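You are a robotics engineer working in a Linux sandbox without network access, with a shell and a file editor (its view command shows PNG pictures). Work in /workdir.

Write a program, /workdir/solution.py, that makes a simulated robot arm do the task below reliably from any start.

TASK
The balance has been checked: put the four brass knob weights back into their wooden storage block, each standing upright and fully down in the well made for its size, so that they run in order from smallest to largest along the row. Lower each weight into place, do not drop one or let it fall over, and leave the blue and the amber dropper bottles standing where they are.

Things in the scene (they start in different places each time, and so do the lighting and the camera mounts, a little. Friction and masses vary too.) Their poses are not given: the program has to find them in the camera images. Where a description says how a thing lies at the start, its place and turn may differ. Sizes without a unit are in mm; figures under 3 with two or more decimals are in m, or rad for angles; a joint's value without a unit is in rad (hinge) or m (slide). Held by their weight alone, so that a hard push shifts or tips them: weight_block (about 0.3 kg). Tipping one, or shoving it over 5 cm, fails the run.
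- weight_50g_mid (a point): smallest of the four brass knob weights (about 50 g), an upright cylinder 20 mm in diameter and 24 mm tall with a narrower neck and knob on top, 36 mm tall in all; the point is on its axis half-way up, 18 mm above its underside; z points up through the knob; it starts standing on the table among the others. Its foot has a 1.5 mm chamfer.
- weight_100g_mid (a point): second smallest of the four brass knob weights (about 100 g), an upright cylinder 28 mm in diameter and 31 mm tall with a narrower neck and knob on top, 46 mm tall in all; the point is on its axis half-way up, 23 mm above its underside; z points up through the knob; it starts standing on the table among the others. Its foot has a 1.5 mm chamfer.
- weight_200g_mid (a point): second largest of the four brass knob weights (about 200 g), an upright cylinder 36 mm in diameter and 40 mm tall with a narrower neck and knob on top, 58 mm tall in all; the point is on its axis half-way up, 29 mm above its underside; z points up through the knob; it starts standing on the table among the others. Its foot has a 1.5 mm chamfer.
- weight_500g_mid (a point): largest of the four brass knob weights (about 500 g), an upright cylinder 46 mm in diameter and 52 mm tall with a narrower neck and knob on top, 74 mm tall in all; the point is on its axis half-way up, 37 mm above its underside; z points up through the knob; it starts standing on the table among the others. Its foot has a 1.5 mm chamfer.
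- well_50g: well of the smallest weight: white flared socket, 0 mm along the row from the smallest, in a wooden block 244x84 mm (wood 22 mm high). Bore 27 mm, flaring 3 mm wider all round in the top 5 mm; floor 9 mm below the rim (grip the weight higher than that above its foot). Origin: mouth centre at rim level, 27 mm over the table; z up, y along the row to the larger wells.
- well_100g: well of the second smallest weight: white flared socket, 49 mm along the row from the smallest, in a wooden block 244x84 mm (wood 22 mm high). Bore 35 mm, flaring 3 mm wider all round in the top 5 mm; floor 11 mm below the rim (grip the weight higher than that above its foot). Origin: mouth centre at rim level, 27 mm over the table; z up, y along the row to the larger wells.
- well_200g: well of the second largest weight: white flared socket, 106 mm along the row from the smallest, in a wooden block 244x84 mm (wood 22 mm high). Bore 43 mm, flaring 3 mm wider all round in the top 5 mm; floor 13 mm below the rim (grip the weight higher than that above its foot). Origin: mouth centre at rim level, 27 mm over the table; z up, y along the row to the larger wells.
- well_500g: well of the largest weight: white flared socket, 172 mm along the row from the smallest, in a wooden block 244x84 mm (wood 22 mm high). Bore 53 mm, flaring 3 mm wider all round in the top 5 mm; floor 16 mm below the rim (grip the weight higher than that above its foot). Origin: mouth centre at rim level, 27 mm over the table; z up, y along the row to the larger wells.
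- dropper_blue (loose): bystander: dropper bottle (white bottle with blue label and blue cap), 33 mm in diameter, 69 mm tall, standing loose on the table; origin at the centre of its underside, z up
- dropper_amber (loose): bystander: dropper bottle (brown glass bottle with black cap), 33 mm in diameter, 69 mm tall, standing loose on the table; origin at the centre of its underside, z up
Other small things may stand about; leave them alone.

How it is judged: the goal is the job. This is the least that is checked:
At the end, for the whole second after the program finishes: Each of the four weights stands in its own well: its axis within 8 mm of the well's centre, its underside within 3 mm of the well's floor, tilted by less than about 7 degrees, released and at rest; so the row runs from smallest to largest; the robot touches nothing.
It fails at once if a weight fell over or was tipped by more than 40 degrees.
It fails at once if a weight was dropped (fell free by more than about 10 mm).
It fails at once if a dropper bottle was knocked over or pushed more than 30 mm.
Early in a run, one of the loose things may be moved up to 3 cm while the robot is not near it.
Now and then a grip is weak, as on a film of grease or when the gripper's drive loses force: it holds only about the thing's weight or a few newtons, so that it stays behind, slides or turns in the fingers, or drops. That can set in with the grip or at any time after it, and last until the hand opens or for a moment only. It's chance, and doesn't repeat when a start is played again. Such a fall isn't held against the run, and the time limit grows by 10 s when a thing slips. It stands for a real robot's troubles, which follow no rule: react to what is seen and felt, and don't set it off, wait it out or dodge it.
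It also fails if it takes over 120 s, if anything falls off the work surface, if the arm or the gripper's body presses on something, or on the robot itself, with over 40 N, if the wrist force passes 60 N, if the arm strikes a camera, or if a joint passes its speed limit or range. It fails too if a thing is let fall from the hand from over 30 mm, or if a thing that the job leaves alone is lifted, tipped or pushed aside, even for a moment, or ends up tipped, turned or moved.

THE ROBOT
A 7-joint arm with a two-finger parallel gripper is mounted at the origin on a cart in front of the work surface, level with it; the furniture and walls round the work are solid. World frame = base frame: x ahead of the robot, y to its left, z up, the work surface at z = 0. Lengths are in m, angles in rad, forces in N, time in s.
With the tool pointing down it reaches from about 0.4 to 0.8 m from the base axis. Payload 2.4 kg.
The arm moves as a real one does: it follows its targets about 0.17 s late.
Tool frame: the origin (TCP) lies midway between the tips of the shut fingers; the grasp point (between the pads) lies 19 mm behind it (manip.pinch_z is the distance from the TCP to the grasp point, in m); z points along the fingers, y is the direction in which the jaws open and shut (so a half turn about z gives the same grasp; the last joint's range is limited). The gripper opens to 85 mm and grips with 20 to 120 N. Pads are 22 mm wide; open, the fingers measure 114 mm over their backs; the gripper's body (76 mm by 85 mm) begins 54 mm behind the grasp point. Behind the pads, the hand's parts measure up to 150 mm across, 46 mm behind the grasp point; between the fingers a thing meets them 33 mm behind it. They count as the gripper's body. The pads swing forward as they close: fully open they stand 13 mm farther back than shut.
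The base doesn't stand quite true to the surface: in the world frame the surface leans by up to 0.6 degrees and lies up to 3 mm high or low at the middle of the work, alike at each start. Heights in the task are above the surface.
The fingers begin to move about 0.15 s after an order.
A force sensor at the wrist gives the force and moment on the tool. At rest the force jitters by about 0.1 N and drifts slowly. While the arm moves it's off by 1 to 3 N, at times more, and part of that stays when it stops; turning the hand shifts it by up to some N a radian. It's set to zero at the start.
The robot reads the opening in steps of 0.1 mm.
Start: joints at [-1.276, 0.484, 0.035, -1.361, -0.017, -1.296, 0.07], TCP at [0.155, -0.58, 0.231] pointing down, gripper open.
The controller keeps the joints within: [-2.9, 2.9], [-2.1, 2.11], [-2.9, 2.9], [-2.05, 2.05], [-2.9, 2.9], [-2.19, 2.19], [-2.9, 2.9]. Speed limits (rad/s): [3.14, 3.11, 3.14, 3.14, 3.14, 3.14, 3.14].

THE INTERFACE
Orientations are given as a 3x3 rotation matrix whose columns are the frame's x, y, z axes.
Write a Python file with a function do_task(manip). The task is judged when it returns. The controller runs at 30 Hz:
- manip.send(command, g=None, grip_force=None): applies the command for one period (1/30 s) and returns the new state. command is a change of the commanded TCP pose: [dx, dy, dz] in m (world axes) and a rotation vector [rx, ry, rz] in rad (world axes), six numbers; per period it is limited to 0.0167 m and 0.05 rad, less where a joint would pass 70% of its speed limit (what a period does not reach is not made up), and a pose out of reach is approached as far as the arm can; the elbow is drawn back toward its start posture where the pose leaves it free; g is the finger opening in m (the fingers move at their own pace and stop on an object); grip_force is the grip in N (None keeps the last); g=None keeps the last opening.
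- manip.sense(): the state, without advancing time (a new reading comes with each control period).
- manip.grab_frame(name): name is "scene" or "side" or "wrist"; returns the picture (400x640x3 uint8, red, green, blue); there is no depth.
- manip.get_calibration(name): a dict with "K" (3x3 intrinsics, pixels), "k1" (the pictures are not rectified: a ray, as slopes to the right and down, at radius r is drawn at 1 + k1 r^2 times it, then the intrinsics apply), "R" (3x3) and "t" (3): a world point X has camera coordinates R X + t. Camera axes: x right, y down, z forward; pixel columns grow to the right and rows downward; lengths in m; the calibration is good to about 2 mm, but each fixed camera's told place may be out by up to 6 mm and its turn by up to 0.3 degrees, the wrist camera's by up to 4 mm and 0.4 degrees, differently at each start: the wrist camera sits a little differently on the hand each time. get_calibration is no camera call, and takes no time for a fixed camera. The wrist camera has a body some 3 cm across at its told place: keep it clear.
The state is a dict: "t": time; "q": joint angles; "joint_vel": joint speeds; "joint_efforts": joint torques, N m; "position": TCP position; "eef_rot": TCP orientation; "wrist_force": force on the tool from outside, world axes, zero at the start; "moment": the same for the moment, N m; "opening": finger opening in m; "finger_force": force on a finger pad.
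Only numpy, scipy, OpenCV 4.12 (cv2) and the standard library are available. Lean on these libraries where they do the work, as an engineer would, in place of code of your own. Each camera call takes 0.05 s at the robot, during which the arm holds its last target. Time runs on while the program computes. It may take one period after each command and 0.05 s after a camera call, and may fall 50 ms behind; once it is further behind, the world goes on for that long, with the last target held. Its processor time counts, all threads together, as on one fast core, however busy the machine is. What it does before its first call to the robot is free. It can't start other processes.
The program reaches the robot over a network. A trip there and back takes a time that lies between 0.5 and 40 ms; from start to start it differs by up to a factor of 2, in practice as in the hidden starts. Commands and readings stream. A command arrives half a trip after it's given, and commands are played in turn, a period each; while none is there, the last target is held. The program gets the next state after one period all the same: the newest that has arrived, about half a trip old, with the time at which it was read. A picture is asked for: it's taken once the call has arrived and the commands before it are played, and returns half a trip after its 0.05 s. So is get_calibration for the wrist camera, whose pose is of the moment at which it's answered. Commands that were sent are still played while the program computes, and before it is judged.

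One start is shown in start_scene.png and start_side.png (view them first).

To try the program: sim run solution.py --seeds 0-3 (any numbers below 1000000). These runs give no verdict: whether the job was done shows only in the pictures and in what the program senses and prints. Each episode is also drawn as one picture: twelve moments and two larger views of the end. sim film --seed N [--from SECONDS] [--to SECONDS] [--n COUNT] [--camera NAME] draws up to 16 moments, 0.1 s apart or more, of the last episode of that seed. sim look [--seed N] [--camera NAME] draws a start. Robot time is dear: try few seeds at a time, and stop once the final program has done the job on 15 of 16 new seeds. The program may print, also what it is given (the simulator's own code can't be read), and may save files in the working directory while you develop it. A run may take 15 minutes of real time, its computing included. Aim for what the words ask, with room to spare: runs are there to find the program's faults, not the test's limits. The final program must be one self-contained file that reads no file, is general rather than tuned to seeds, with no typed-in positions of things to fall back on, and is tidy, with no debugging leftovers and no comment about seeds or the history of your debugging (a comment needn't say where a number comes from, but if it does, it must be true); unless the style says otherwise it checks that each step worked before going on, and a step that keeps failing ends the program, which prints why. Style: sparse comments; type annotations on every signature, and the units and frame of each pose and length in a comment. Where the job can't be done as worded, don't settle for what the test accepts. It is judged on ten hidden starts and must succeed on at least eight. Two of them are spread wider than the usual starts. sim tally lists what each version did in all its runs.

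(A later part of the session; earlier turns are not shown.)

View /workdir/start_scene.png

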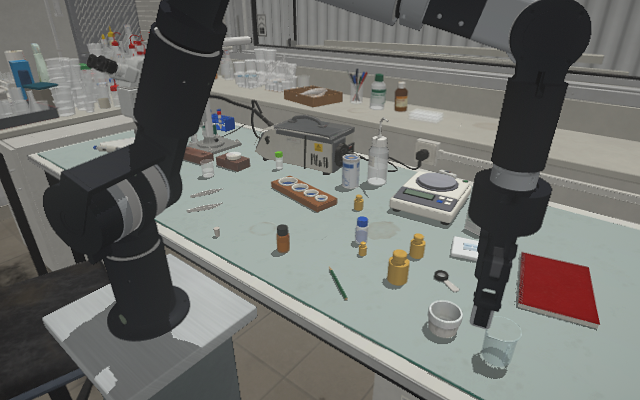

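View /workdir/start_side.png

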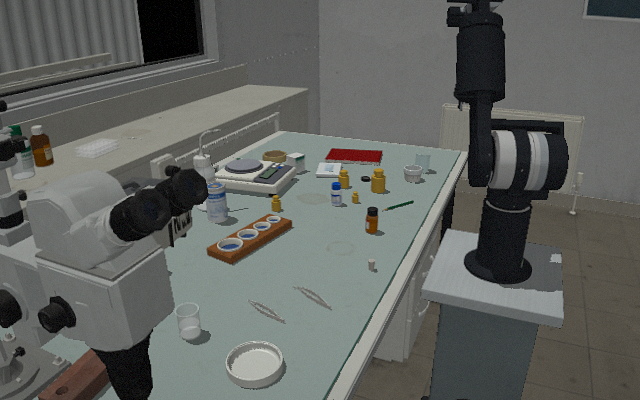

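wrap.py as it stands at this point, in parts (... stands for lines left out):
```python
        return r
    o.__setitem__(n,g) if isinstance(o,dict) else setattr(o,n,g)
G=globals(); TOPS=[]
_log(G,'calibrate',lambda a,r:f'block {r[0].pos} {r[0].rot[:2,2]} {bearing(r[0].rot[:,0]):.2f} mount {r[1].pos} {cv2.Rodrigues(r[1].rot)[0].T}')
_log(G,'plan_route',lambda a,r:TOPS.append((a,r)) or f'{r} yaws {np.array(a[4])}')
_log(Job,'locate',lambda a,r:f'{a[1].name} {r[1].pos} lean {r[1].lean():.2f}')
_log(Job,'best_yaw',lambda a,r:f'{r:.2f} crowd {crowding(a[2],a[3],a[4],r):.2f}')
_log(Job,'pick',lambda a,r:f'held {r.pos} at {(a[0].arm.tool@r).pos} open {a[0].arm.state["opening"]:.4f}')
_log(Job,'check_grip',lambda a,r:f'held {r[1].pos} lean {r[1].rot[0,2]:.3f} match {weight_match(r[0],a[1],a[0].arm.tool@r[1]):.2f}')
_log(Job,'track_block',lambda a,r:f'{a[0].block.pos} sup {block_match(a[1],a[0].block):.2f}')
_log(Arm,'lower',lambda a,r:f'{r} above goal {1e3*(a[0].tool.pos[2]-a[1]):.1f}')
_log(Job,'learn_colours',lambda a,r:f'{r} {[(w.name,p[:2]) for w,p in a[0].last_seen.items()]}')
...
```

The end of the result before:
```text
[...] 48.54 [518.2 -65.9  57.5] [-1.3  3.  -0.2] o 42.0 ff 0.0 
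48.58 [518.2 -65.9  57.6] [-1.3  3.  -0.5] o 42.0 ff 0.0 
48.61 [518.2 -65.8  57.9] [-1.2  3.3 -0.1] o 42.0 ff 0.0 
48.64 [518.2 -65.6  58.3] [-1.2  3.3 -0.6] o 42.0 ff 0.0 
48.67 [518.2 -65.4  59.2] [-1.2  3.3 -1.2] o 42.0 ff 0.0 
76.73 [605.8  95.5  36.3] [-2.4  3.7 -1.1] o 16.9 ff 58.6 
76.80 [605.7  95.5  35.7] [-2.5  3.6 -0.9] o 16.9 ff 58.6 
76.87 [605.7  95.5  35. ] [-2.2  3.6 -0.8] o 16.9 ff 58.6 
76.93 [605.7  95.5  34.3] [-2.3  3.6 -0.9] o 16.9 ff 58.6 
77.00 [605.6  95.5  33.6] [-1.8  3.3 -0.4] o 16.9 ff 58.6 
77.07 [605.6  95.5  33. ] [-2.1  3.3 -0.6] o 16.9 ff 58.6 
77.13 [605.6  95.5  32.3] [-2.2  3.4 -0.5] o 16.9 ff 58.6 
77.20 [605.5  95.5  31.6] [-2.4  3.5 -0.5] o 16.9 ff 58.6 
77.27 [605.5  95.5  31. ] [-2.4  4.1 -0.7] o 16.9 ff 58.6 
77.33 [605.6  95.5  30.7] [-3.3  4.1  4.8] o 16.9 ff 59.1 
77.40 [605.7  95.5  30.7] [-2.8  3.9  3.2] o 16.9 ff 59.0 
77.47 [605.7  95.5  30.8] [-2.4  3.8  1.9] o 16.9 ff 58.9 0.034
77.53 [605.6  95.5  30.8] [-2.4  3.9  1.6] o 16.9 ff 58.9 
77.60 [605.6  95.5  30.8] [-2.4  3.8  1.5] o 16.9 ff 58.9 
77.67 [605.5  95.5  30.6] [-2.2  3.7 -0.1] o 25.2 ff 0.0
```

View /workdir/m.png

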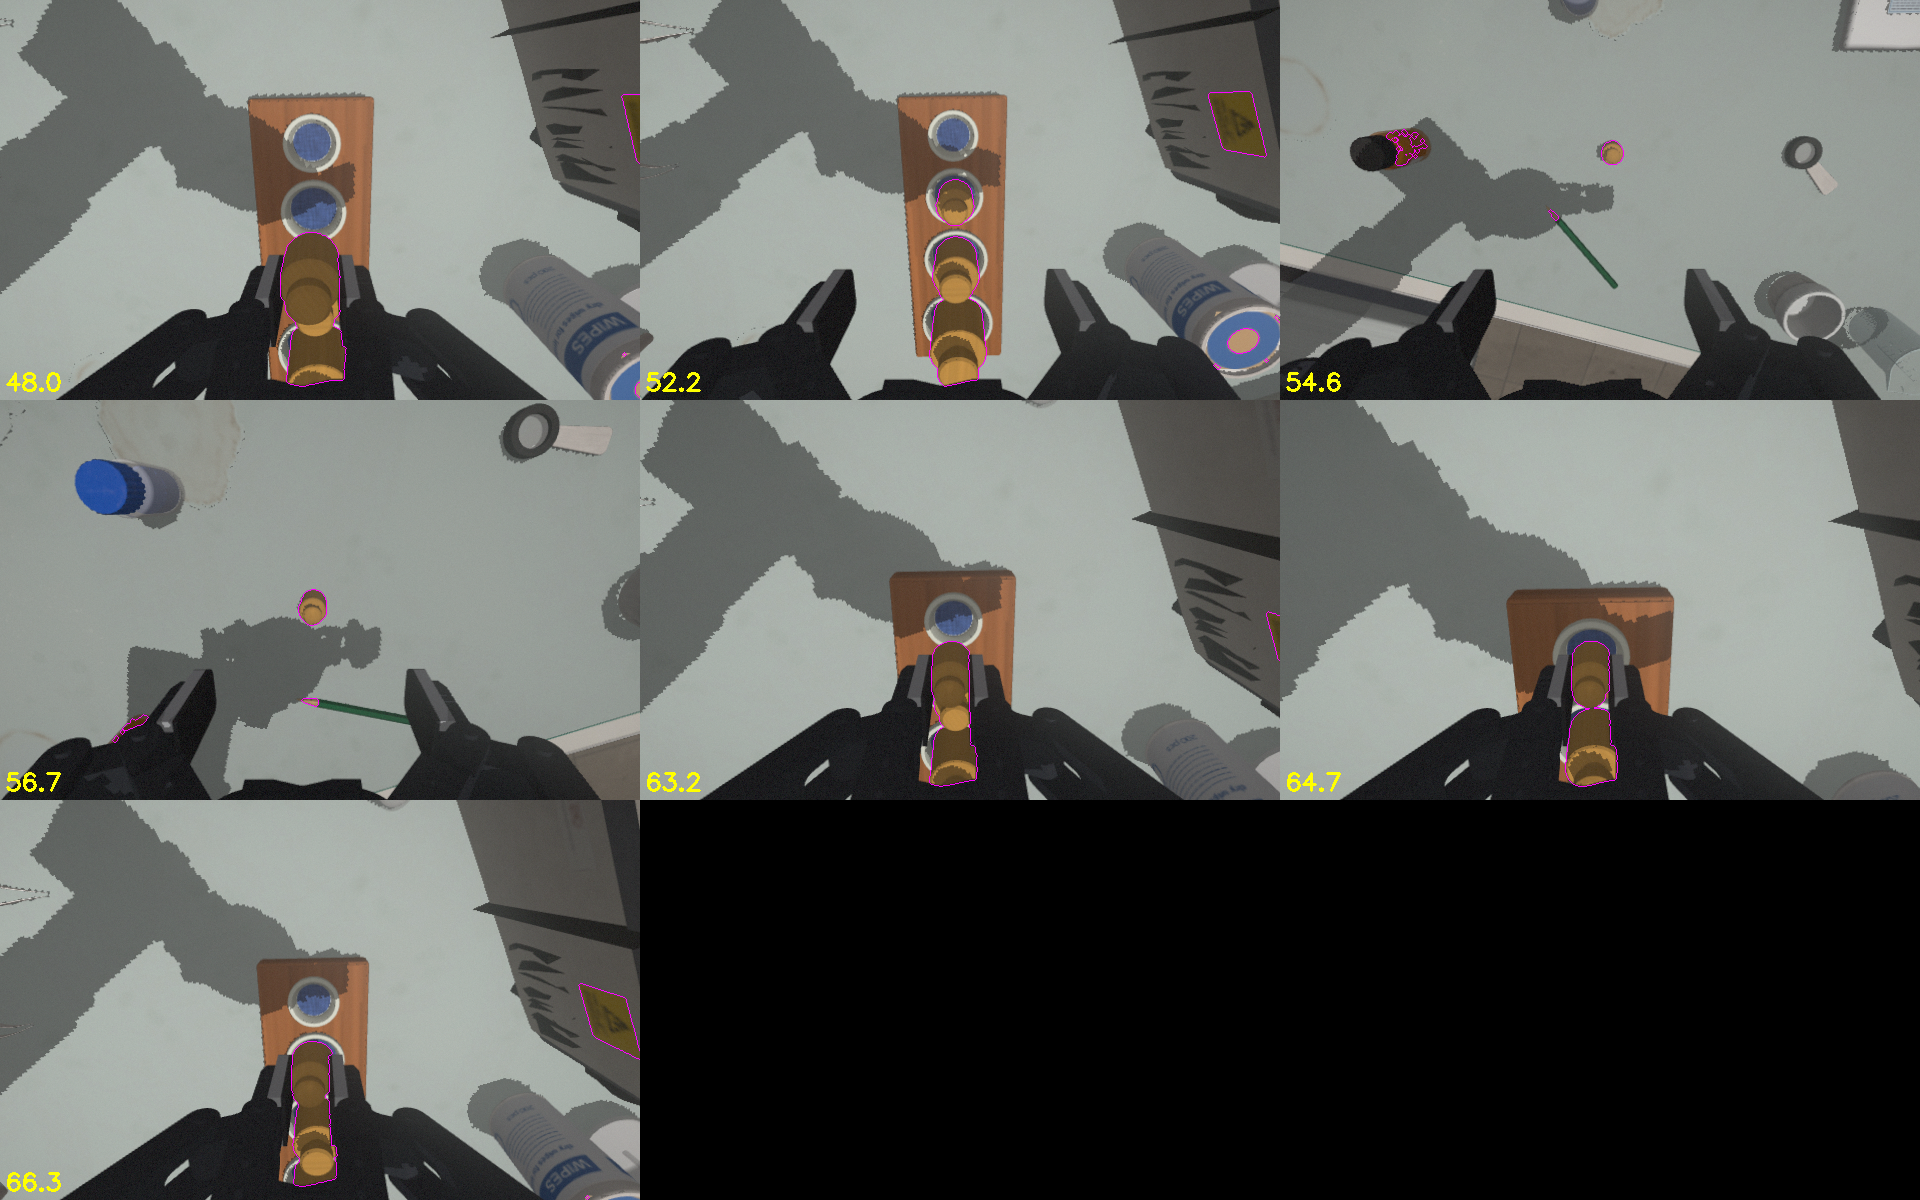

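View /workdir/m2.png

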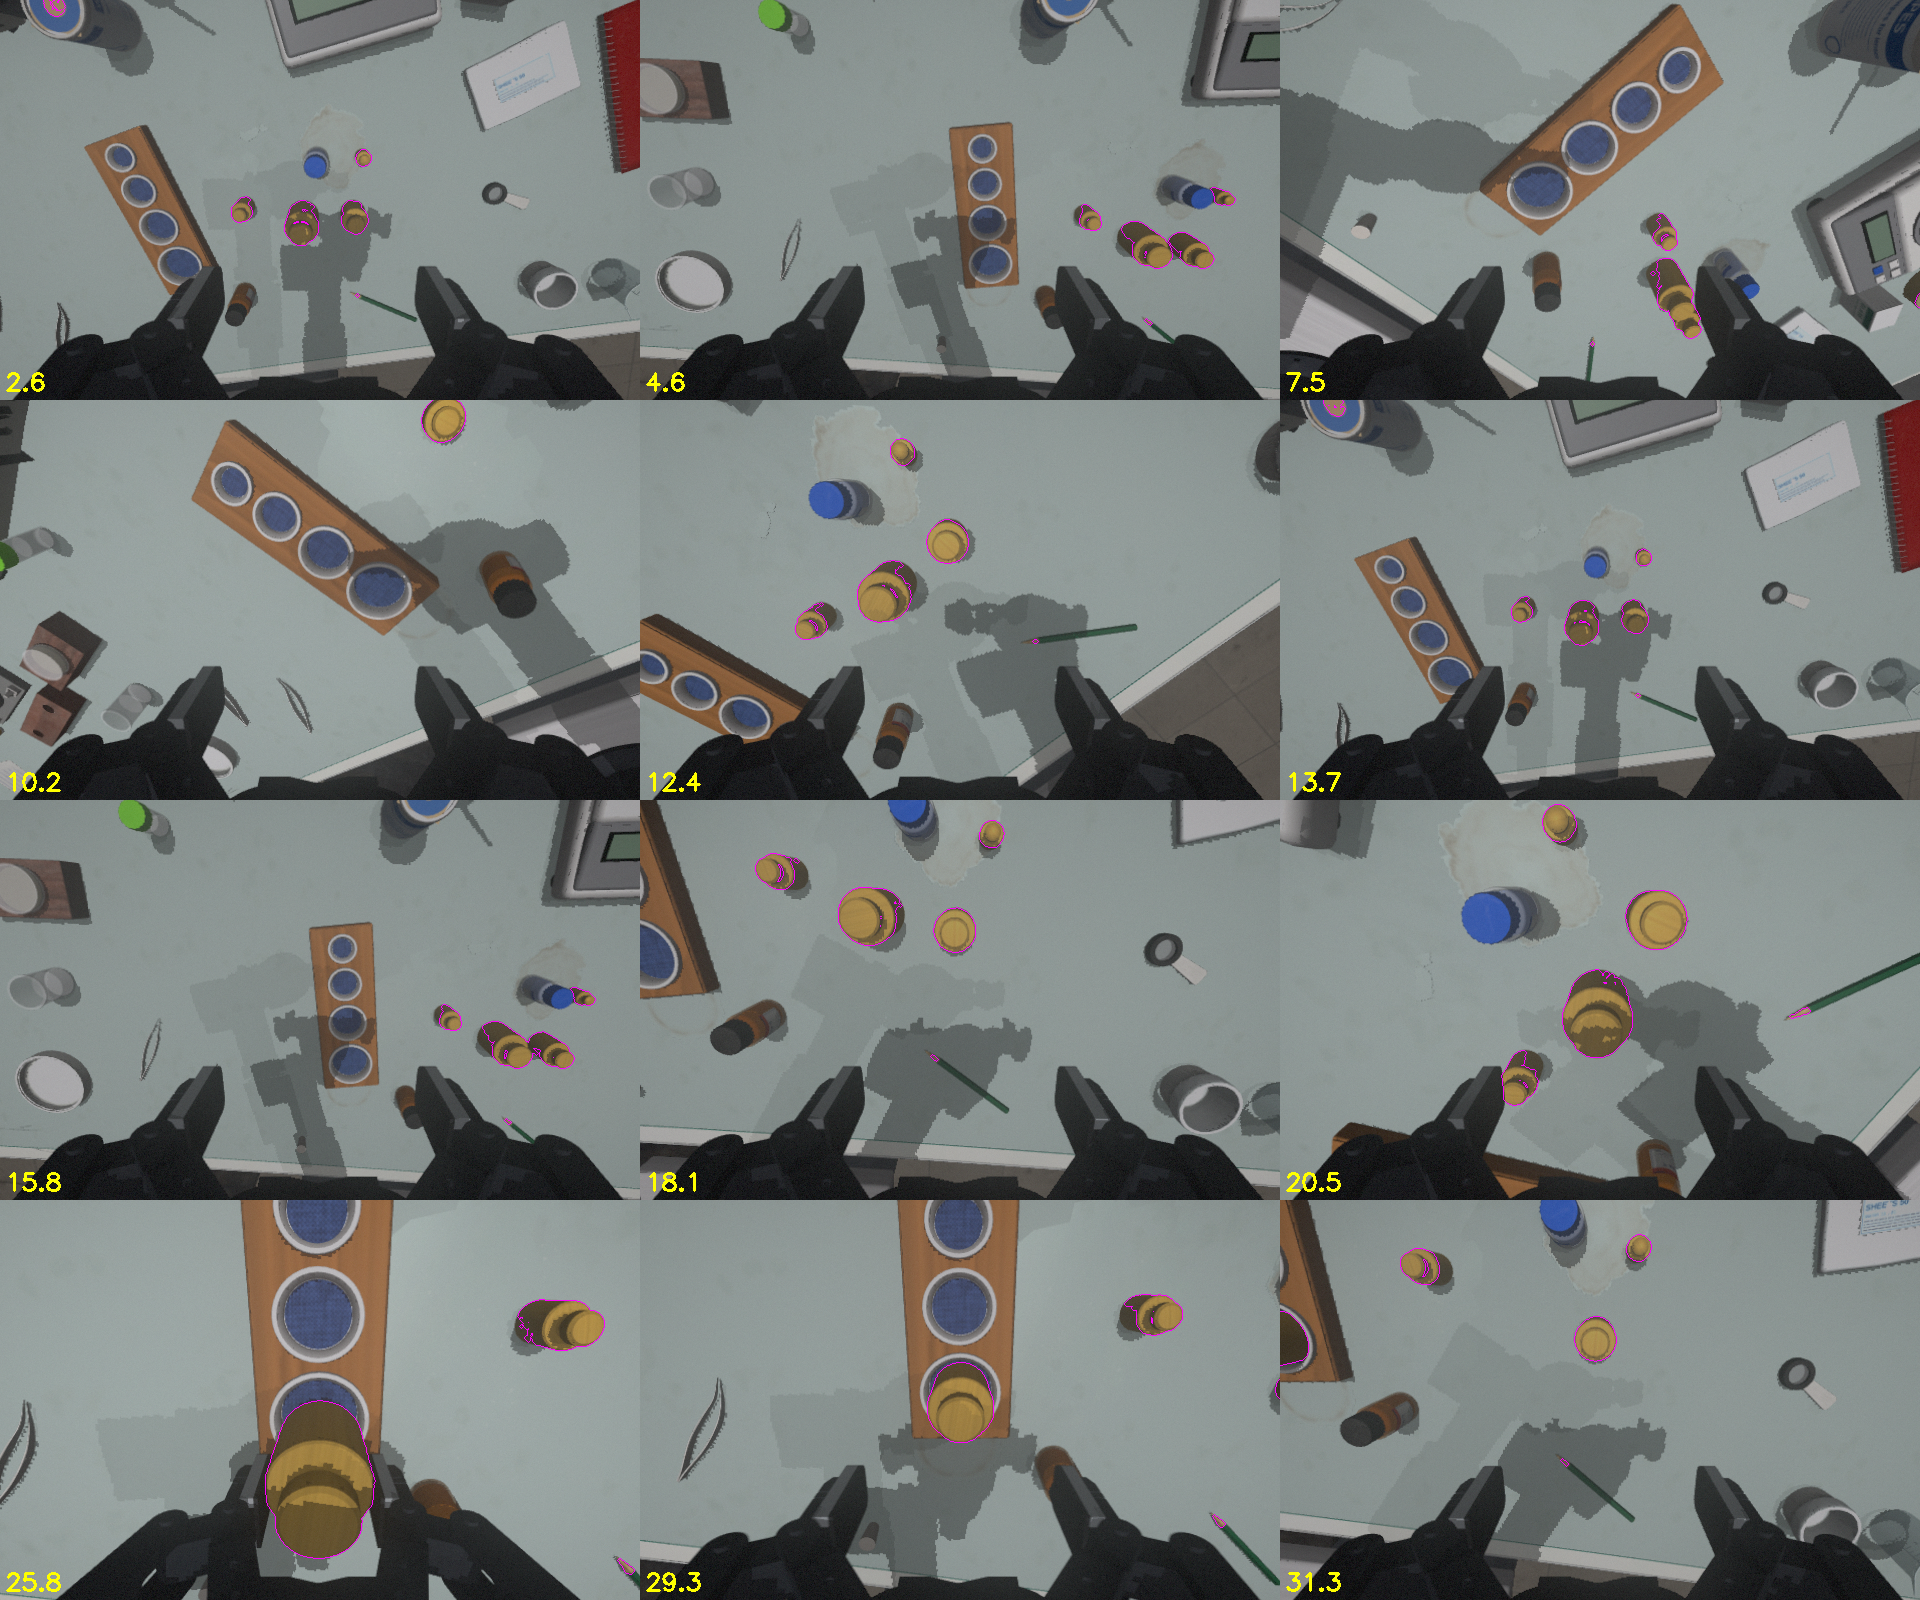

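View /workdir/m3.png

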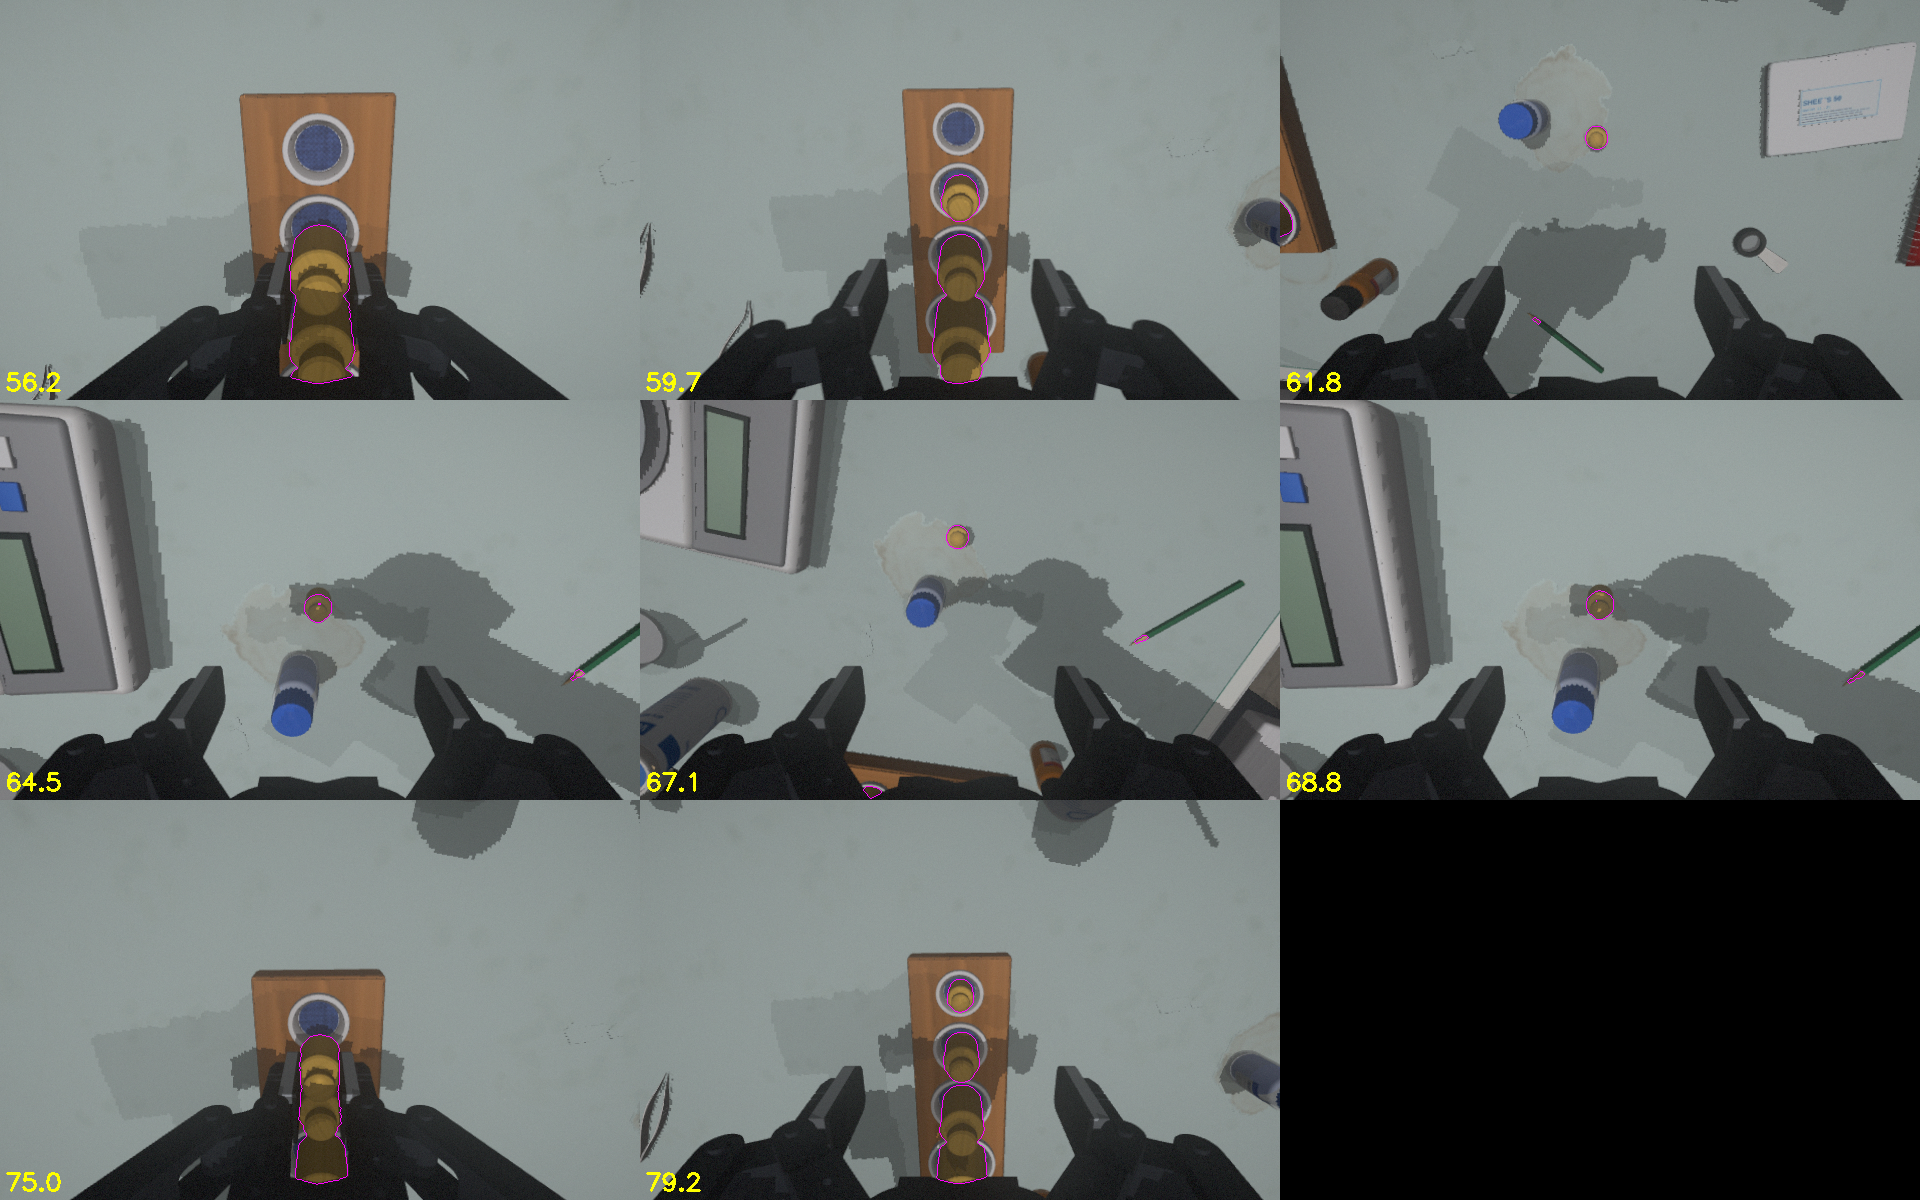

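```bash
cd /workdir; python3 - <<'E'
from ed import Ed
e=Ed('vis.py')
e.r('''    dark: Array

''','''    hidden: Array  # black things such as the fingers, and weights already put away
    put_away: Array

''')
e.span('def colour_masks','def outline_gap','''def make_view(rgb: Array, calibration: dict, split: Optional[int]) -> View:
    """Brass is yellower than the hue split, wood redder; with no split both take all warm hues."""
    haze = max(float(np.percentile(rgb[::4, ::4].mean(2), 3)) - 8, 0.0)
    rgb = cv2.subtract(rgb, (haze, haze, haze, 0))
    hsv = cv2.cvtColor(rgb, cv2.COLOR_RGB2HSV)

    def band(low: tuple[int, int, int], high: tuple[int, int, int]) -> Array:
        return cv2.medianBlur(cv2.inRange(hsv, low, high), 3) > 0

    def warm_from(hue: int) -> Array:
        return band((hue, 70, 26), (36, 255, 255))

    brass = wood = warm_from(4)
    black = band((0, 0, 0), (180, 255, 38)) & ~wood
    if split is not None:
        brass = grow(~grow(~warm_from(split + 1), 1), 1)
        wood = wood & ~brass
    camera = Pose(np.array(calibration["t"]), np.array(calibration["R"])).inverse()
    return View(camera, np.array(calibration["K"]), calibration["k1"], rgb,
                brass, wood, black, np.zeros_like(black))


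''')
e.r('view.dark','view.hidden')
e.r('''    def lean(self) -> float:
        return float(np.arccos(np.clip(self.rot[2, 2], -1, 1)))
''','''    def lean(self) -> float:
        return float(np.arccos(np.clip(self.rot[2, 2], -1, 1)))

    def lean_axis(self) -> Array:
        """The horizontal axis about which z has turned away from upright."""
        return heading(bearing(self.rot[:, 2]) + np.pi / 2)
''')
e.r('''-> tuple[Pose, Pose]:
    """Fit the block and the wrist camera's true pose (in its told frame) together."""''','''-> tuple[Pose, Pose, float]:
    """Fit the block and the wrist camera's true pose (in its told frame) together;
    also returns the misfit in pixels."""''')
e.r('''    return unpack(least_squares(residuals, np.zeros(12), ftol=1e-4, max_nfev=15).x)''','''    fit = least_squares(residuals, np.zeros(12), loss="soft_l1", ftol=1e-4, max_nfev=20)
    return *unpack(fit.x), np.abs(fit.fun).mean() if len(near) > 2 else np.inf''')
e.r('''    inside, around = ~grow(~shape, 1), grow(shape, 3) & ~grow(shape, 1)
''','''    inside = ~grow(~shape, 1) & ~view.put_away
    around = grow(shape, 3) & ~grow(shape, 1) & ~view.put_away
''')
e.r(', alone: bool = True','');e.r('and, if it is alone, nothing','and nothing');e.r('alone * ','')
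e.r('def bare_table','''def find_any_way_up(views: Sequence[View], weight: Weight) -> tuple[float, Optional[Pose]]:
    """Find, in two views, a weight that may lean, lie or rest on the block."""
    found = [(0.0, None)]
    edges = [brass_edges(view) for view in views]
    first, second = views
    others = np.array([centre for centre, _ in brass_spots(second)]).reshape(-1, 2)
    tilts = np.vstack([np.zeros((1, 2)), 0.6 * unit_circle(4), np.pi / 2 * unit_circle(8)])
    for centre, radius in brass_spots(first) if len(others) else ():
        ray = np.vstack([first.on_plane(centre, z) for z in np.arange(0.005, 0.07, 0.003)])
        miss = np.linalg.norm(second.project(ray)[:, None] - others, axis=2).min(1)
        middle = ray[miss.argmin()]
        size = radius * first.camera.inverse().apply(middle)[2] / first.K[0, 0]
        if miss.min() > radius or not 0.75 < size / weight.radius < 1.25:
            continue
        for tilt in tilts:
            rot = turn([*tilt, 0])
            pose = fit_pose(edges, weight.shape, Pose(middle - rot[:, 2] * weight.shoulder / 2, rot),
                            freedoms(0.01, 0.01, 0.01, 0.3, 0.3, 0.3), (0.015, 0.004))
            found.append((min(weight_match(view, weight, pose) for view in views), pose))
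    return max(found, key=lambda item: item[0])


def bare_table''')
e.r('ATTEMPTS = 4','''CAREFUL = 0.022  # m/s, descent where something may be in the way
HAND_TILT = 0.8  # rad, most the hand leans to right a fallen weight
TOOL_LENGTH = 0.39  # m, from the wrist's centre to the TCP
ATTEMPTS = 6''')
e.w()

e=Ed('act.py')
e.span('def side_gaps','def along','''def side_gaps(local: Array, boxes: Array) -> Array:
    """Distance (m), across the fingers' length, from each point (tool frame) to each box."""
    return np.hypot(np.maximum(np.abs(local[:, :1] - boxes[:, 0]) - boxes[:, 1], 0),
                    np.maximum(np.abs(local[:, 1:2]) - boxes[:, 2], 0))


def crowding(tops: Array, opening: float, tool: Pose) -> float:
    """A cost that grows steeply as obstacle tops (m) come within 3 cm of the hand."""
    boxes = hand_boxes(opening)
    local = tool.inverse().apply(tops)
    local = local[np.abs(local[:, :2]).max(1) < 0.14]
    in_the_way = 0.005 - local[:, 2:] > boxes[:, 3]
    closeness = np.maximum(1 - side_gaps(local, boxes) / 0.03, 0) * in_the_way
    return float((closeness.max(1) ** 3).sum())


''')
e.r('side_gaps(close, boxes, point, yaw)','side_gaps((close - point) @ hand_rot(yaw), boxes)')
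i=e.s.index('def hand_rot'); j=e.s.index('class Arm'); hr=e.s[i:j]; e.s=e.s[:i]+e.s[j:]
e.r('def hand_boxes',hr.replace('tilt: Array','tilt: Array = NO_TILT')+'def hand_boxes')
e.span('    def step(','    def wait','''    def step(self, pos: Array, rot: Array, trim: Array = np.zeros(6)) -> None:
        """Command a TCP pose for one period; trim (m, rad) offsets the arm's standing error."""
        twist = Rotation.from_matrix(rot @ self.rot.T).as_rotvec()
        self.state = self.manip.send(np.r_[pos - self.pos, twist] + trim)
        self.pos, self.rot = pos, rot

    def error(self) -> Array:
        """Shift (m) and turn (rad) from the TCP to its target."""
        twist = Rotation.from_matrix(self.rot @ self.tool.rot.T).as_rotvec()
        return np.r_[self.pos - self.tool.pos, twist]

''')
e.span('        for _ in range(3):\n            self.settle()','        raise Setback("the arm does','''        for _ in range(3):
            self.settle()
            error = self.error()
            periods = int(np.abs(error / np.repeat([0.003, 0.015], 3)).max()) + 1
            for _ in range(periods):
                self.step(self.pos, self.rot, error / periods)
            if periods == 1:
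                return
''')
e.span('    def lower(','    def snap','''    def lower(self, z: float, speed: Callable[[float], float], limit: float,
              stop: Optional[Callable[[], bool]] = None) -> bool:
        """Go straight down to TCP height z (m) at speed(height left) (m/s); True, and
        stopped there, if something pushes back with limit (N) on the way."""
        rest = self.force()[2]
        pace, idle = 0.0, 0
        while idle < 6:
            touched = self.state["wrist_force"][2] - rest > limit
            if touched or stop and stop():
                self.step(np.r_[self.pos[:2], min(self.tool.pos[2], self.pos[2] + 0.016)], self.rot)
                return touched
            pace = min(pace + 0.015, speed(self.pos[2] - z))
            idle += self.pos[2] <= z
            self.step(np.r_[self.pos[:2], max(z, self.pos[2] - pace / RATE)], self.rot,
                      0.06 * self.error() * [1, 1, 0, 0, 0, 0])
        return False

''')
e.r('''tilt: Array = NO_TILT) -> View:
        """Take a wrist picture of a point, with''','''tilt: Array = NO_TILT) -> View:
        """Take a wrist picture of a point (m), with''')
e.r('''        self.block, correction = calibrate(views, self.block)
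        views = [replace(v, camera=v.camera @ correction) for v in views]
        if sorted(block_match(v, self.block) for v in views)[1] < 0.8:
''','''        self.block, correction, misfit = calibrate(views, self.block)
        if misfit > 0.6:
''')
e.r('''            self.remember(view, view.on_plane(view.K[:2, 2], 0)[0])''','''            self.remember(replace(view, camera=view.camera @ correction),
                          view.on_plane(view.K[:2, 2], 0)[0])''')
e.r('''    def sweep(''','''    def without_seated(self, view: View) -> View:
        """Blank out the weights already put away, lest they merge with the one sought."""
        mask = view.put_away.copy()
        for weight in self.seated:
            mask |= silhouette(view, replace(weight, radius=weight.well_radius + 0.001).shape,
                               Pose(well_floor(self.block, weight), np.eye(3)))
        mask = grow(mask, 2)
        return replace(view, brass=view.brass & ~mask, hidden=view.hidden | mask, put_away=mask)

    def sweep(''')
e.r('''bare-table masks
''','''bare-table masks
        self.gripped_at = 0.0  # m, finger opening when the present grip was taken
''')
e.span('    def best_yaw','def persist','''    def best_yaw(self, yaws: Array, tops: Array, opening: float, tcp: Array,
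                 tilt: Array = NO_TILT) -> float:
        yaws = yaws[np.abs(yaws - bearing(tcp)) < WRIST_TURN]
        return min(yaws, key=lambda yaw: crowding(tops, opening, Pose(tcp, hand_rot(yaw, tilt)))
                   + 0.1 * abs(yaw - self.arm.yaw) + 0.1 * abs(yaw - bearing(tcp)))

    def over_block(self, point: Array, margin: float) -> bool:
        return bool((np.abs(self.block.inverse().apply(point)[:2]) < BLOCK_SIZE / 2 + margin).all())

    def in_well(self, weight: Weight, pose: Pose) -> bool:
        offset = pose.pos - well_floor(self.block, weight)
        return np.linalg.norm(offset[:2]) < 0.005 and offset[2] < 0.004 and pose.lean() < 0.1

    def locate(self, weight: Weight) -> tuple[list[View], Pose]:
        """Look closely at a weight: once if it stands on the table, else from two sides."""
        arm = self.arm
        if weight not in self.last_seen:
            self.note_weights([self.without_seated(view) for view in self.sweep()], [weight])
        if weight not in self.last_seen:
            raise Setback("it is nowhere to be seen")
        spot = self.last_seen.pop(weight) * [1, 1, 0]
        outward = bearing(spot)
        yaw = np.clip(arm.yaw, outward - 0.8, outward + 0.8)
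        views = [self.without_seated(arm.look_at(spot, yaw, 0.19))]
        match, pose = find_standing(views[0], weight, self.block.pos[2])
        if match < 0.88 or weight in self.disturbed or self.over_block(pose.pos, 0.0):
            tilt = np.copysign(0.35, yaw - outward) * heading(outward)
            views.append(self.without_seated(arm.look_at(spot, outward, 0.19, tilt)))
            match, pose = find_any_way_up(views, weight)
        if match < 0.75:
            raise Setback("it is not where it was last seen")
        self.last_seen[weight] = pose.pos
        return views, pose

    def by_body(self, weight: Weight) -> bool:
        return 1.5 * weight.radius < self.arm.state["opening"] < 2 * weight.radius + 0.003

    def empty_handed(self, weight: Weight) -> bool:
        return self.arm.state["opening"] < 0.5 * weight.radius

    def slipping(self) -> bool:
        state = self.arm.state
        return (state["finger_force"] < GRIP_FORCE / 3
                or state["opening"] < self.gripped_at - 0.0015)

    def pick(self, weight: Weight, views: list[View], pose: Pose, tops: Array) -> Pose:
        """Grip a weight by its body; returns its pose in the tool frame."""
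        arm = self.arm
        opening = 2 * weight.radius + 0.02
        tcp = pose.apply(UP * grip_height(weight))
        tilt = grip_tilt(pose)
        if pose.lean() < 0.25:
            yaws = arm.yaw + 0.1 * np.arange(-32, 33)
        else:
            yaws = bearing(pose.rot[:, 2]) + np.pi * np.arange(-1, 2)
        yaw = self.best_yaw(yaws, tops, opening, tcp, tilt)
        arm.move(np.r_[tcp[:2], HOVER_Z + max(pose.pos[2], 0)], yaw, NO_TILT)
        arm.home_in()
        close_up = self.without_seated(arm.snap("wrist"))
        turning = [0.05 * (len(views) > 1)] * 3
        pose = fit_pose([brass_edges(view) for view in views + [close_up]], weight.shape, pose,
                        freedoms(0.005, 0.005, 0.001, *turning), (0.005, 0.002))
        if weight_match(close_up, weight, pose) < 0.75:
            raise Setback("the pictures of it disagree")
        tcp = pose.apply(UP * grip_height(weight))
        tcp[2] += 0.002 * (pose.lean() > 0.25)
        arm.jaws(opening, wait=False)
        arm.move(np.r_[tcp[:2], pose.pos[2] + 0.085], tilt=tilt)
        if tilt.any():
            arm.home_in()
        slowest = CAREFUL if tilt.any() or self.over_block(tcp, 0.02) else 0.09
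        if arm.lower(tcp[2], lambda left: np.interp(left, [0, 0.015, 0.03], [CAREFUL, slowest, 0.09]), 6.0):
            raise Setback("the fingers met something on the way down")
        arm.jaws(0.0)
        if not self.by_body(weight):
            raise Setback("the fingers did not close on it")
        self.gripped_at = arm.state["opening"]
        return arm.tool.inverse() @ pose

    def check_grip(self, view: View, weight: Weight, held: Pose) -> Pose:
        """See whether the weight has slid or turned in the fingers (poses in the tool frame)."""
        tool = self.arm.tool
        self.last_seen[weight] = tool.pos
        if self.empty_handed(weight):
            raise Setback("it slipped from the fingers")
        edges = brass_edges(view)
        before = tool @ held
        _, y, z = tool.rot.T

        def support(pose: Pose) -> int:
            return int((np.abs(outline_gap(*edges, weight.shape, pose)) < 2.5).sum())

        def refit(slide: float) -> Pose:
            guess = Pose(before.pos + slide * z, before.rot)
            swing = np.r_[np.cross(y, guess.pos - tool.pos + 0.006 * z), y]
            freedom = np.array([np.r_[0.005 * z, 0, 0, 0], 0.02 * swing])
            return fit_pose([edges], weight.shape, guess, freedom, (0.005, 0.002))

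        after = max(map(refit, np.linspace(0, weight.height - held.pos[2], 4)), key=support)
        return tool.inverse() @ after if support(after) > 1.5 * support(before) + 10 else held

    def set_down(self, weight: Weight, held: Pose) -> None:
        """Lower what is still in the fingers until it meets whatever lies below."""
        arm = self.arm
        lowest = self.block.pos[2] + min(weight.radius, held.pos[2]) - 0.002
        was_by_body = self.by_body(weight)
        may_touch = (weight.shoulder if was_by_body else weight.height) + 0.005 - lowest
        self.last_seen[weight] = arm.pos
        arm.lower(lowest, lambda left: np.interp(left - may_touch, [0, 0.012], [CAREFUL, 0.1]), 2.5,
                  lambda: self.empty_handed(weight) or was_by_body and not self.by_body(weight))

    def turn_up(self, weight: Weight, held: Pose, tops: Array) -> None:
        """Stand a fallen weight on a clear spot or, if the hand would have to lean
        too far for that, lay it there crosswise for a better grip."""
        arm = self.arm

        def cost(spot: Array) -> float:
            outward = bearing(spot)
            tools = [Pose(spot, hand_rot(outward + side * np.pi / 2, lean * heading(outward)))
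                     for lean in (-HAND_TILT, 0, HAND_TILT)]
            return (sum(crowding(columns, FULL_OPENING, tool) for tool in tools)
                    + 10 * np.linalg.norm(spot - arm.pos))

        side = np.copysign(1, arm.yaw - bearing(arm.pos))
        columns = np.vstack([tops, tops * [1, 1, 0.5]])
        spot = min((reach * heading(bearing(arm.pos) + swing) + 0.012 * UP
                    for reach in np.arange(0.44, 0.67, 0.03) for swing in np.arange(-0.3, 0.31, 0.06)),
                   key=cost)
        yaw = bearing(spot) + side * np.pi / 2
        hanging = Pose(spot, hand_rot(yaw)) @ held
        can_stand = hanging.lean() < HAND_TILT + 0.2
        arm.rise(TRAVEL_Z)
        arm.move(np.r_[spot[:2], TRAVEL_Z], yaw, -hanging.lean() * hanging.lean_axis() * can_stand)
        self.set_down(weight, held)

    def carry(self, weight: Weight, held: Pose, tops: Array) -> None:
        """Bring the weight over its well; if the grip gives way, put it down again."""
        arm = self.arm
        hang = weight.shoulder  # m below the TCP, should it slide to the fingertips
        floor = well_floor(self.block, weight)
        goal = floor + UP * (weight.well_depth + hang + 0.004)
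        yaws = bearing(self.block.rot[:, 0]) + np.pi * np.arange(-1, 2)
        yaw = self.best_yaw(yaws, tops[tops[:, 2] > 0.1], FULL_OPENING, floor + UP * held.pos[2])
        boxes = np.vstack([hand_boxes(2 * weight.radius),
                           [0, weight.radius, weight.radius, 0.008 - hang]])
        bow, goal[2] = plan_route(tops, boxes, arm.pos, goal, (arm.yaw, yaw))
        goal[2] = max(goal[2], arm.pos[2] + 0.025)
        arrived = (arm.move(np.r_[arm.pos[:2], goal[2]], speed=0.12, stop=self.slipping)
                   and (not arm.tilt.any() or arm.move(arm.pos, tilt=NO_TILT, stop=self.slipping))
                   and arm.move(goal, yaw, speed=0.3, bow=bow, stop=self.slipping))
        if arrived:
            return
        beneath = np.linalg.norm((tops - arm.pos)[:, :2], axis=1) < weight.radius + 0.005
        landing = Pose(np.r_[arm.pos[:2], held.pos[2]], arm.rot)
        at_start = np.linalg.norm((arm.pos - self.last_seen[weight])[:2]) < 0.012
        if at_start or not beneath.any() and crowding(tops, 2 * weight.radius + RELEASE_GAP, landing) < 3:
            self.set_down(weight, held)
            raise Setback("the grip gave way")
        self.last_seen[weight] = arm.pos
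        bow, goal[2] = plan_route(tops, boxes, arm.pos, goal, (arm.yaw, yaw))
        goal[2] += weight.height - weight.shoulder
        lost = partial(self.empty_handed, weight)
        if not (arm.move(np.r_[arm.pos[:2], goal[2]], speed=0.08, stop=lost)
                and arm.move(goal, yaw, NO_TILT, speed=0.15, bow=bow, stop=lost)):
            self.last_seen[weight] = arm.pos
            raise Setback("it slipped from the fingers")

    def insert(self, weight: Weight, held: Pose) -> None:
        """Lower the weight into its well until it is felt to stand on the floor."""
        arm = self.arm
        hover = arm.pos[2]
        for attempt in range(3):
            arm.rise(hover + 0.03 * attempt)
            arm.home_in()
            view = self.without_seated(arm.snap("wrist"))
            now = self.check_grip(view, weight, held)
            if not self.track_block(view):
                continue
            hanging = Pose(arm.pos, hand_rot(arm.yaw)) @ now
            tilt = -np.clip(hanging.lean() - 0.05, 0, 0.25) * hanging.lean_axis()
            floor = well_floor(self.block, weight)
            tcp = floor - hand_rot(arm.yaw, tilt) @ now.pos
            arm.move(np.r_[tcp[:2], arm.pos[2]], tilt=tilt, speed=0.1)
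            speed = partial(np.interp, fp=[0.009, CAREFUL, CAREFUL, 0.09],
                            xp=[0.008, 0.011, weight.well_depth + 0.005, weight.well_depth + 0.02])
            touched = arm.lower(min(tcp[2], floor[2] + held.pos[2]) - 0.006,
                                speed if now is held and not self.slipping() else lambda _: CAREFUL,
                                2.0, partial(self.empty_handed, weight))
            arm.wait(3)
            if not touched or arm.tool.pos[2] > tcp[2] + 0.004:
                now = self.check_grip(self.without_seated(arm.snap("wrist")), weight, held)
            if (arm.tool @ now).pos[2] < floor[2] + 0.005:
                return
        self.set_down(weight, held)
        raise Setback("it did not come down on the floor of its well")

    def release(self, weight: Weight) -> None:
        arm = self.arm
        if arm.state["opening"] < 2 * weight.radius + RELEASE_GAP:
            arm.jaws(2 * weight.radius + RELEASE_GAP)
        arm.rise(TRAVEL_Z)
        arm.jaws(FULL_OPENING, wait=False)

    def seen_in_well(self, view: View, weight: Weight) -> bool:
        pose = fit_pose([brass_edges(view)], weight.shape,
                        Pose(well_floor(self.block, weight), np.eye(3)),
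                        freedoms(0.004, 0.004, 0, 0, 0, 0), (0.006, 0.003))
        return weight_match(view, weight, pose) > 0.85 and self.in_well(weight, pose)

    def put_away(self, weight: Weight) -> None:
        arm = self.arm
        views, pose = self.locate(weight)
        if not self.in_well(weight, pose):
            self.disturbed.add(weight)
            fresh = views + [arm.snap("scene"), arm.snap("side")]
            for view in fresh:
                self.remember(view, pose.pos)
            tops = self.obstacles(weight, pose, len(fresh))
            try:
                held = self.pick(weight, views, pose, tops)
                if pose.lean() > HAND_TILT:
                    self.turn_up(weight, held, tops)
                    raise Setback("it had fallen over and needs a new grip")
                self.carry(weight, held, tops)
                self.insert(weight, held)
            except Setback:
                if arm.state["finger_force"] > 1 and not arm.on_support:
                    self.set_down(weight, held)
                self.release(weight)
                raise
            self.release(weight)
            arm.settle()
            if not self.seen_in_well(self.without_seated(arm.snap("wrist")), weight):
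                raise Setback("it is not seen standing in its well")
        self.seated.append(weight)


''')
# one place lowers a held weight before any release
e.r('''                if arm.state["finger_force"] > 1 and not arm.on_support:
                    self.set_down(weight, held)
''','')
e.r('''            arm.home_in()
            view = self.without_seated(arm.snap("wrist"))
            now = self.check_grip(view, weight, held)
            if not self.track_block(view):''','''            in_place = arm.home_in()
            view = self.without_seated(arm.snap("wrist"))
            now = self.check_grip(view, weight, held)
            if not (in_place and self.track_block(view)):''')
e.r('''def home_in(self) -> None:
        """Take out the arm's standing error."""''','''def home_in(self) -> bool:
        """Take out the arm's standing error; False if the target stays out of reach."""''')
e.r('''                return
        raise Setback("the arm does not reach its target")''','''                return True
        return False''')
e.r('''        arm.home_in()
        close_up''','''        if not arm.home_in():
            raise Setback("it is out of reach")
        close_up''')
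e.r('''        if tilt.any():
            arm.home_in()
''','''        if tilt.any() and not arm.home_in():
            raise Setback("the hand cannot lean far enough for it")
''')
e.r('def set_down(self, weight: Weight, held: Pose)','def set_down(self, weight: Weight)'); e.r('set_down(weight, held)','set_down(weight)')
e.r('min(weight.radius, held.pos[2]) - 0.002','weight.radius - 0.004')
e.r('''        self.seated: list[Weight] = []
''','''        self.seated: list[Weight] = []
        self.disturbed: set[Weight] = set()  # reached for before, so perhaps no longer upright
''')
e.r('weight: Weight, foot: Array, fresh','weight: Weight, pose: Pose, fresh'); e.r('[foot, self.block.pos]','[pose.pos, self.block.pos]')
e.span('        cells = cells[(in_block','        standing = np.ar','''        axis = pose.apply(np.outer(np.linspace(0, weight.height, 4), UP))
        from_weight = np.linalg.norm((cells[:, None] - axis)[..., :2], axis=2).min(1)
        cells = cells[(in_block.max(1) > 0.012) & (from_weight > weight.radius + 0.012)]
''')
e.r('class Job:','''def grip_tilt(pose: Pose) -> Array:
    """Hand tilt (world rotation vector) for a weight: along it if it leans, half way if it lies."""
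    tilt = min(pose.lean(), HAND_TILT) * pose.lean_axis()
    wrist = pose.pos + TOOL_LENGTH * turn(tilt)[:, 2]
    out_of_reach = pose.lean() > HAND_TILT and not 0.46 < np.linalg.norm(wrist[:2]) < 0.76
    return NO_TILT if pose.lean() < 0.1 or out_of_reach else tilt


class Job:''')
e.w()
e=Ed('wrap.py')
e.r("{cv2.Rodrigues(r[1].rot)[0].T}'","{cv2.Rodrigues(r[1].rot)[0].T} misfit {r[2]:.2f}'")
e.r("crowding(a[2],a[3],a[4],r)","crowding(a[2],a[3],Pose(a[4],hand_rot(r,*a[5:])))")
e.span("_log(Job,'check_grip'","_log(Job,'track","_log(Job,'check_grip',lambda a,r:'same' if r is a[3] else f'MOVED {r.pos} lean {r.rot[0,2]:.3f}')\n")
e.w()
E
sh mk.sh; cat > t.py <<'E'
import pickle,time,sys,re,glob
from solution import *
import solution
np.set_printoptions(precision=4,suppress=True,linewidth=150)
oc=solution.calibrate
def c(*a):
    r=oc(*a); print(' misfit',round(r[2],2),r[0].pos,r[1].pos); return r
solution.calibrate=c
rng=np.random.default_rng(0)
for n in sys.argv[1:]:
    F,S,T=pickle.load(open(f'd/{n}.pkl','rb')); print(n)
    class M:
        def sense(s): return S[0][2]
    j=Job(M()); it=iter(F)
    def la(*a):
        f=next(it); return make_view(f[1],f[2],j.arm.hue_split)
    j.arm.look_at=la; j.survey()
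    print(' split',j.arm.hue_split,[round(float(max(find_standing(make_view(f[1],f[2],None),w,0)[0] for f in F[:2])),2) for w in WEIGHTS])
    b=j.block
    for l in open(f'd/{n}.txt'):
        t=float(l.split()[0]); k=l.split()[1]
        if k not in('locate','pick','check_grip'): continue
        f=min((f for f in F if f[0]=='wrist'),key=lambda f:abs(f[3]-t)); v=make_view(f[1],f[2],j.arm.hue_split); v=replace(v,camera=v.camera@j.arm.mount)
        if k=='locate':
            i=[w.name.split()[0] for w in WEIGHTS].index(l.split()[2]); w=WEIGHTS[i]; j.seated=list(WEIGHTS[:i]); m=find_standing(v,w,b.pos[2])[0]
        if k=='pick': held=Pose(np.array(re.findall(r'\[(.*?)\]',l)[0].split(),float),np.diag([1.,-1,-1]))
        if k=='check_grip':
            j.arm.state=min(S,key=lambda s:abs(s[2]['t']-f[3]))[2]; v=j.without_seated(v)
            r=j.check_grip(v,w,held); h2=Pose(held.pos-[0,0,.007],held.rot); r2=j.check_grip(v,w,h2)
            ok=j.track_block(v); b1=j.block; bm=block_match(v,b1); j.block=Pose(b.pos+rng.uniform(.008,.03)*heading(rng.uniform(0,7)),b.rot); ok2=j.track_block(v)
            print(' ',w.name,round(m,2),r is held,'slid7 err',((r2.pos-held.pos)*1e3).round(1),ok,round(bm,2),'shifted',ok2,np.linalg.norm(j.block.pos-b1.pos).round(4)); j.block=b
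E
export OMP_NUM_THREADS=1; (python3 t.py rf9a0 r8583 >o1 2>&1 & python3 t.py rd8f4 rf548 >o2 2>&1 & python3 t.py r74c2 r228f > o3 2>&1 & python3 t.py refac r1e71 >o4 2>&1; wait); cat o1 o2 o3 o4
```

```text
rf9a0
 misfit 0.3 [ 0.6076  0.1303 -0.0015] [ 0.0027 -0.0014  0.0001]
 split 14 [1.0, 1.0, 0.99, 1.0]
  500 g 1.0 True slid7 err [ 1.   0.  -1.3] True 0.99 shifted True 0.0
  200 g 1.0 True slid7 err [0.2 0.  0.6] True 0.99 shifted True 0.0
  100 g 1.0 True slid7 err [ 0.1 -0.   1. ] True 0.98 shifted True 0.0
  50 g 1.0 True slid7 err [0.1 0.  0.7] True 0.97 shifted True 0.0
  50 g 1.0 True slid7 err [ 0.1 -0.   0.7] True 0.99 shifted True 0.0
  50 g 1.0 True slid7 err [ 0.  0. -7.] True 0.97 shifted True 0.0
  50 g 1.0 True slid7 err [ 0.2 -0.   0.2] True 0.98 shifted True 0.0
  50 g 1.0 True slid7 err [ 0.  0. -7.] True 0.97 shifted True 0.0
r8583
 misfit 1.17 [ 0.5162  0.0812 -0.0039] [ 0.0203 -0.0073  0.0009]
Traceback (most recent call last):
  File "/workdir/t.py", line 17, in <module>
    j.arm.look_at=la; j.survey()
                      ~~~~~~~~^^
  File "/workdir/solution.py", line 663, in survey
    raise Setback("the pictures of the block disagree")
solution.Setback: the pictures of the block disagree
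rd8f4
 misfit 0.28 [ 0.5789  0.2203 -0.0024] [-0.0002 -0.0005  0.0027]
 split 16 [1.0, 1.0, 1.0, 1.0]
  500 g 1.0 True slid7 err [ 0.4 -0.   0.6] True 0.99 shifted True 0.0
  200 g 1.0 True slid7 err [ 1.3 -0.   0.1] True 0.98 shifted True 0.0
  200 g 1.0 True slid7 err [1.1 0.  0.8] True 0.98 shifted True 0.0
  100 g 1.0 True slid7 err [ 0.3 -0.   0.5] True 0.97 shifted True 0.0
  100 g 1.0 True slid7 err [ 0.7  0.  -0.1] True 0.99 shifted True 0.0
  50 g 1.0 True slid7 err [ 0.  -0.   0.6] True 0.97 shifted True 0.0
rf548
 misfit 0.31 [ 0.5609  0.2094 -0.0034] [ 0.0019 -0.0032  0.0022]
 split 15 [1.0, 1.0, 1.0, 1.0]
  500 g 1.0 True slid7 err [1.  0.  0.9] True 0.99 shifted True 0.0
  200 g 1.0 True slid7 err [1.6 0.  1.1] True 0.98 shifted True 0.0
  100 g 1.0 True slid7 err [ 1.5  0.  -0.3] True 0.97 shifted True 0.0
  100 g 1.0 True slid7 err [ 0.4 -0.   0.9] True 0.98 shifted True 0.0
  50 g 1.0 True slid7 err [ 0.2 -0.   2.3] True 0.96 shifted True 0.0001
r74c2
 misfit 0.27 [ 0.612   0.1891 -0.0046] [-0.0007 -0.      0.0016]
 split 16 [1.0, 1.0, 1.0, 1.0]
  500 g 1.0 True slid7 err [ 1.5 -0.   1.1] True 1.0 shifted True 0.0
  200 g 1.0 True slid7 err [ 1.5 -0.  -0.9] True 0.97 shifted True 0.0
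  100 g 1.0 True slid7 err [0.3 0.  1.1] True 0.97 shifted True 0.0611
  50 g 1.0 True slid7 err [0.4 0.  1.9] True 0.97 shifted True 0.0001
r228f
 misfit 0.28 [ 0.5606  0.1623 -0.0047] [ 0.0007 -0.001   0.0003]
 split 15 [0.99, 1.0, 1.0, 1.0]
  500 g 1.0 True slid7 err [ 0.9 -0.   1.9] True 1.0 shifted True 0.0
  200 g 1.0 True slid7 err [ 1.5 -0.  -0.3] True 0.97 shifted True 0.0
  100 g 1.0 True slid7 err [1. 0. 2.] True 0.97 shifted True 0.0
  50 g 1.0 True slid7 err [0.7 0.  2.1] True 0.94 shifted True 0.0
refac
 misfit 0.28 [ 0.5293  0.1521 -0.0022] [-0.0005 -0.0015  0.004 ]
 split 17 [1.0, 1.0, 1.0, 1.0]
  500 g 1.0 True slid7 err [ 0.6 -0.   1.3] True 0.99 shifted True 0.0
  200 g 1.0 True slid7 err [ 0.6 -0.   0.8] True 0.96 shifted True 0.0
  100 g 1.0 True slid7 err [0.5 0.  1.4] True 0.97 shifted True 0.0
  50 g 1.0 True slid7 err [0.4 0.  2. ] True 0.99 shifted True 0.0
r1e71
 misfit 0.26 [ 0.5799  0.2417 -0.003 ] [ 0.0022 -0.0018  0.0025]
 split 16 [1.0, 1.0, 0.99, 1.0]
  500 g 1.0 True slid7 err [ 0.5  0.  -0.1] True 0.99 shifted True 0.0
  200 g 1.0 True slid7 err [ 0.9 -0.   2.2] True 0.97 shifted True 0.0
  100 g 1.0 True slid7 err [0.3 0.  1.6] True 0.96 shifted True 0.0608
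  100 g 1.0 True slid7 err [0.2 0.  1.4] True 0.97 shifted True 0.0
  50 g 1.0 True slid7 err [ 0.6 -0.   0.6] True 0.93 shifted True 0.0
```

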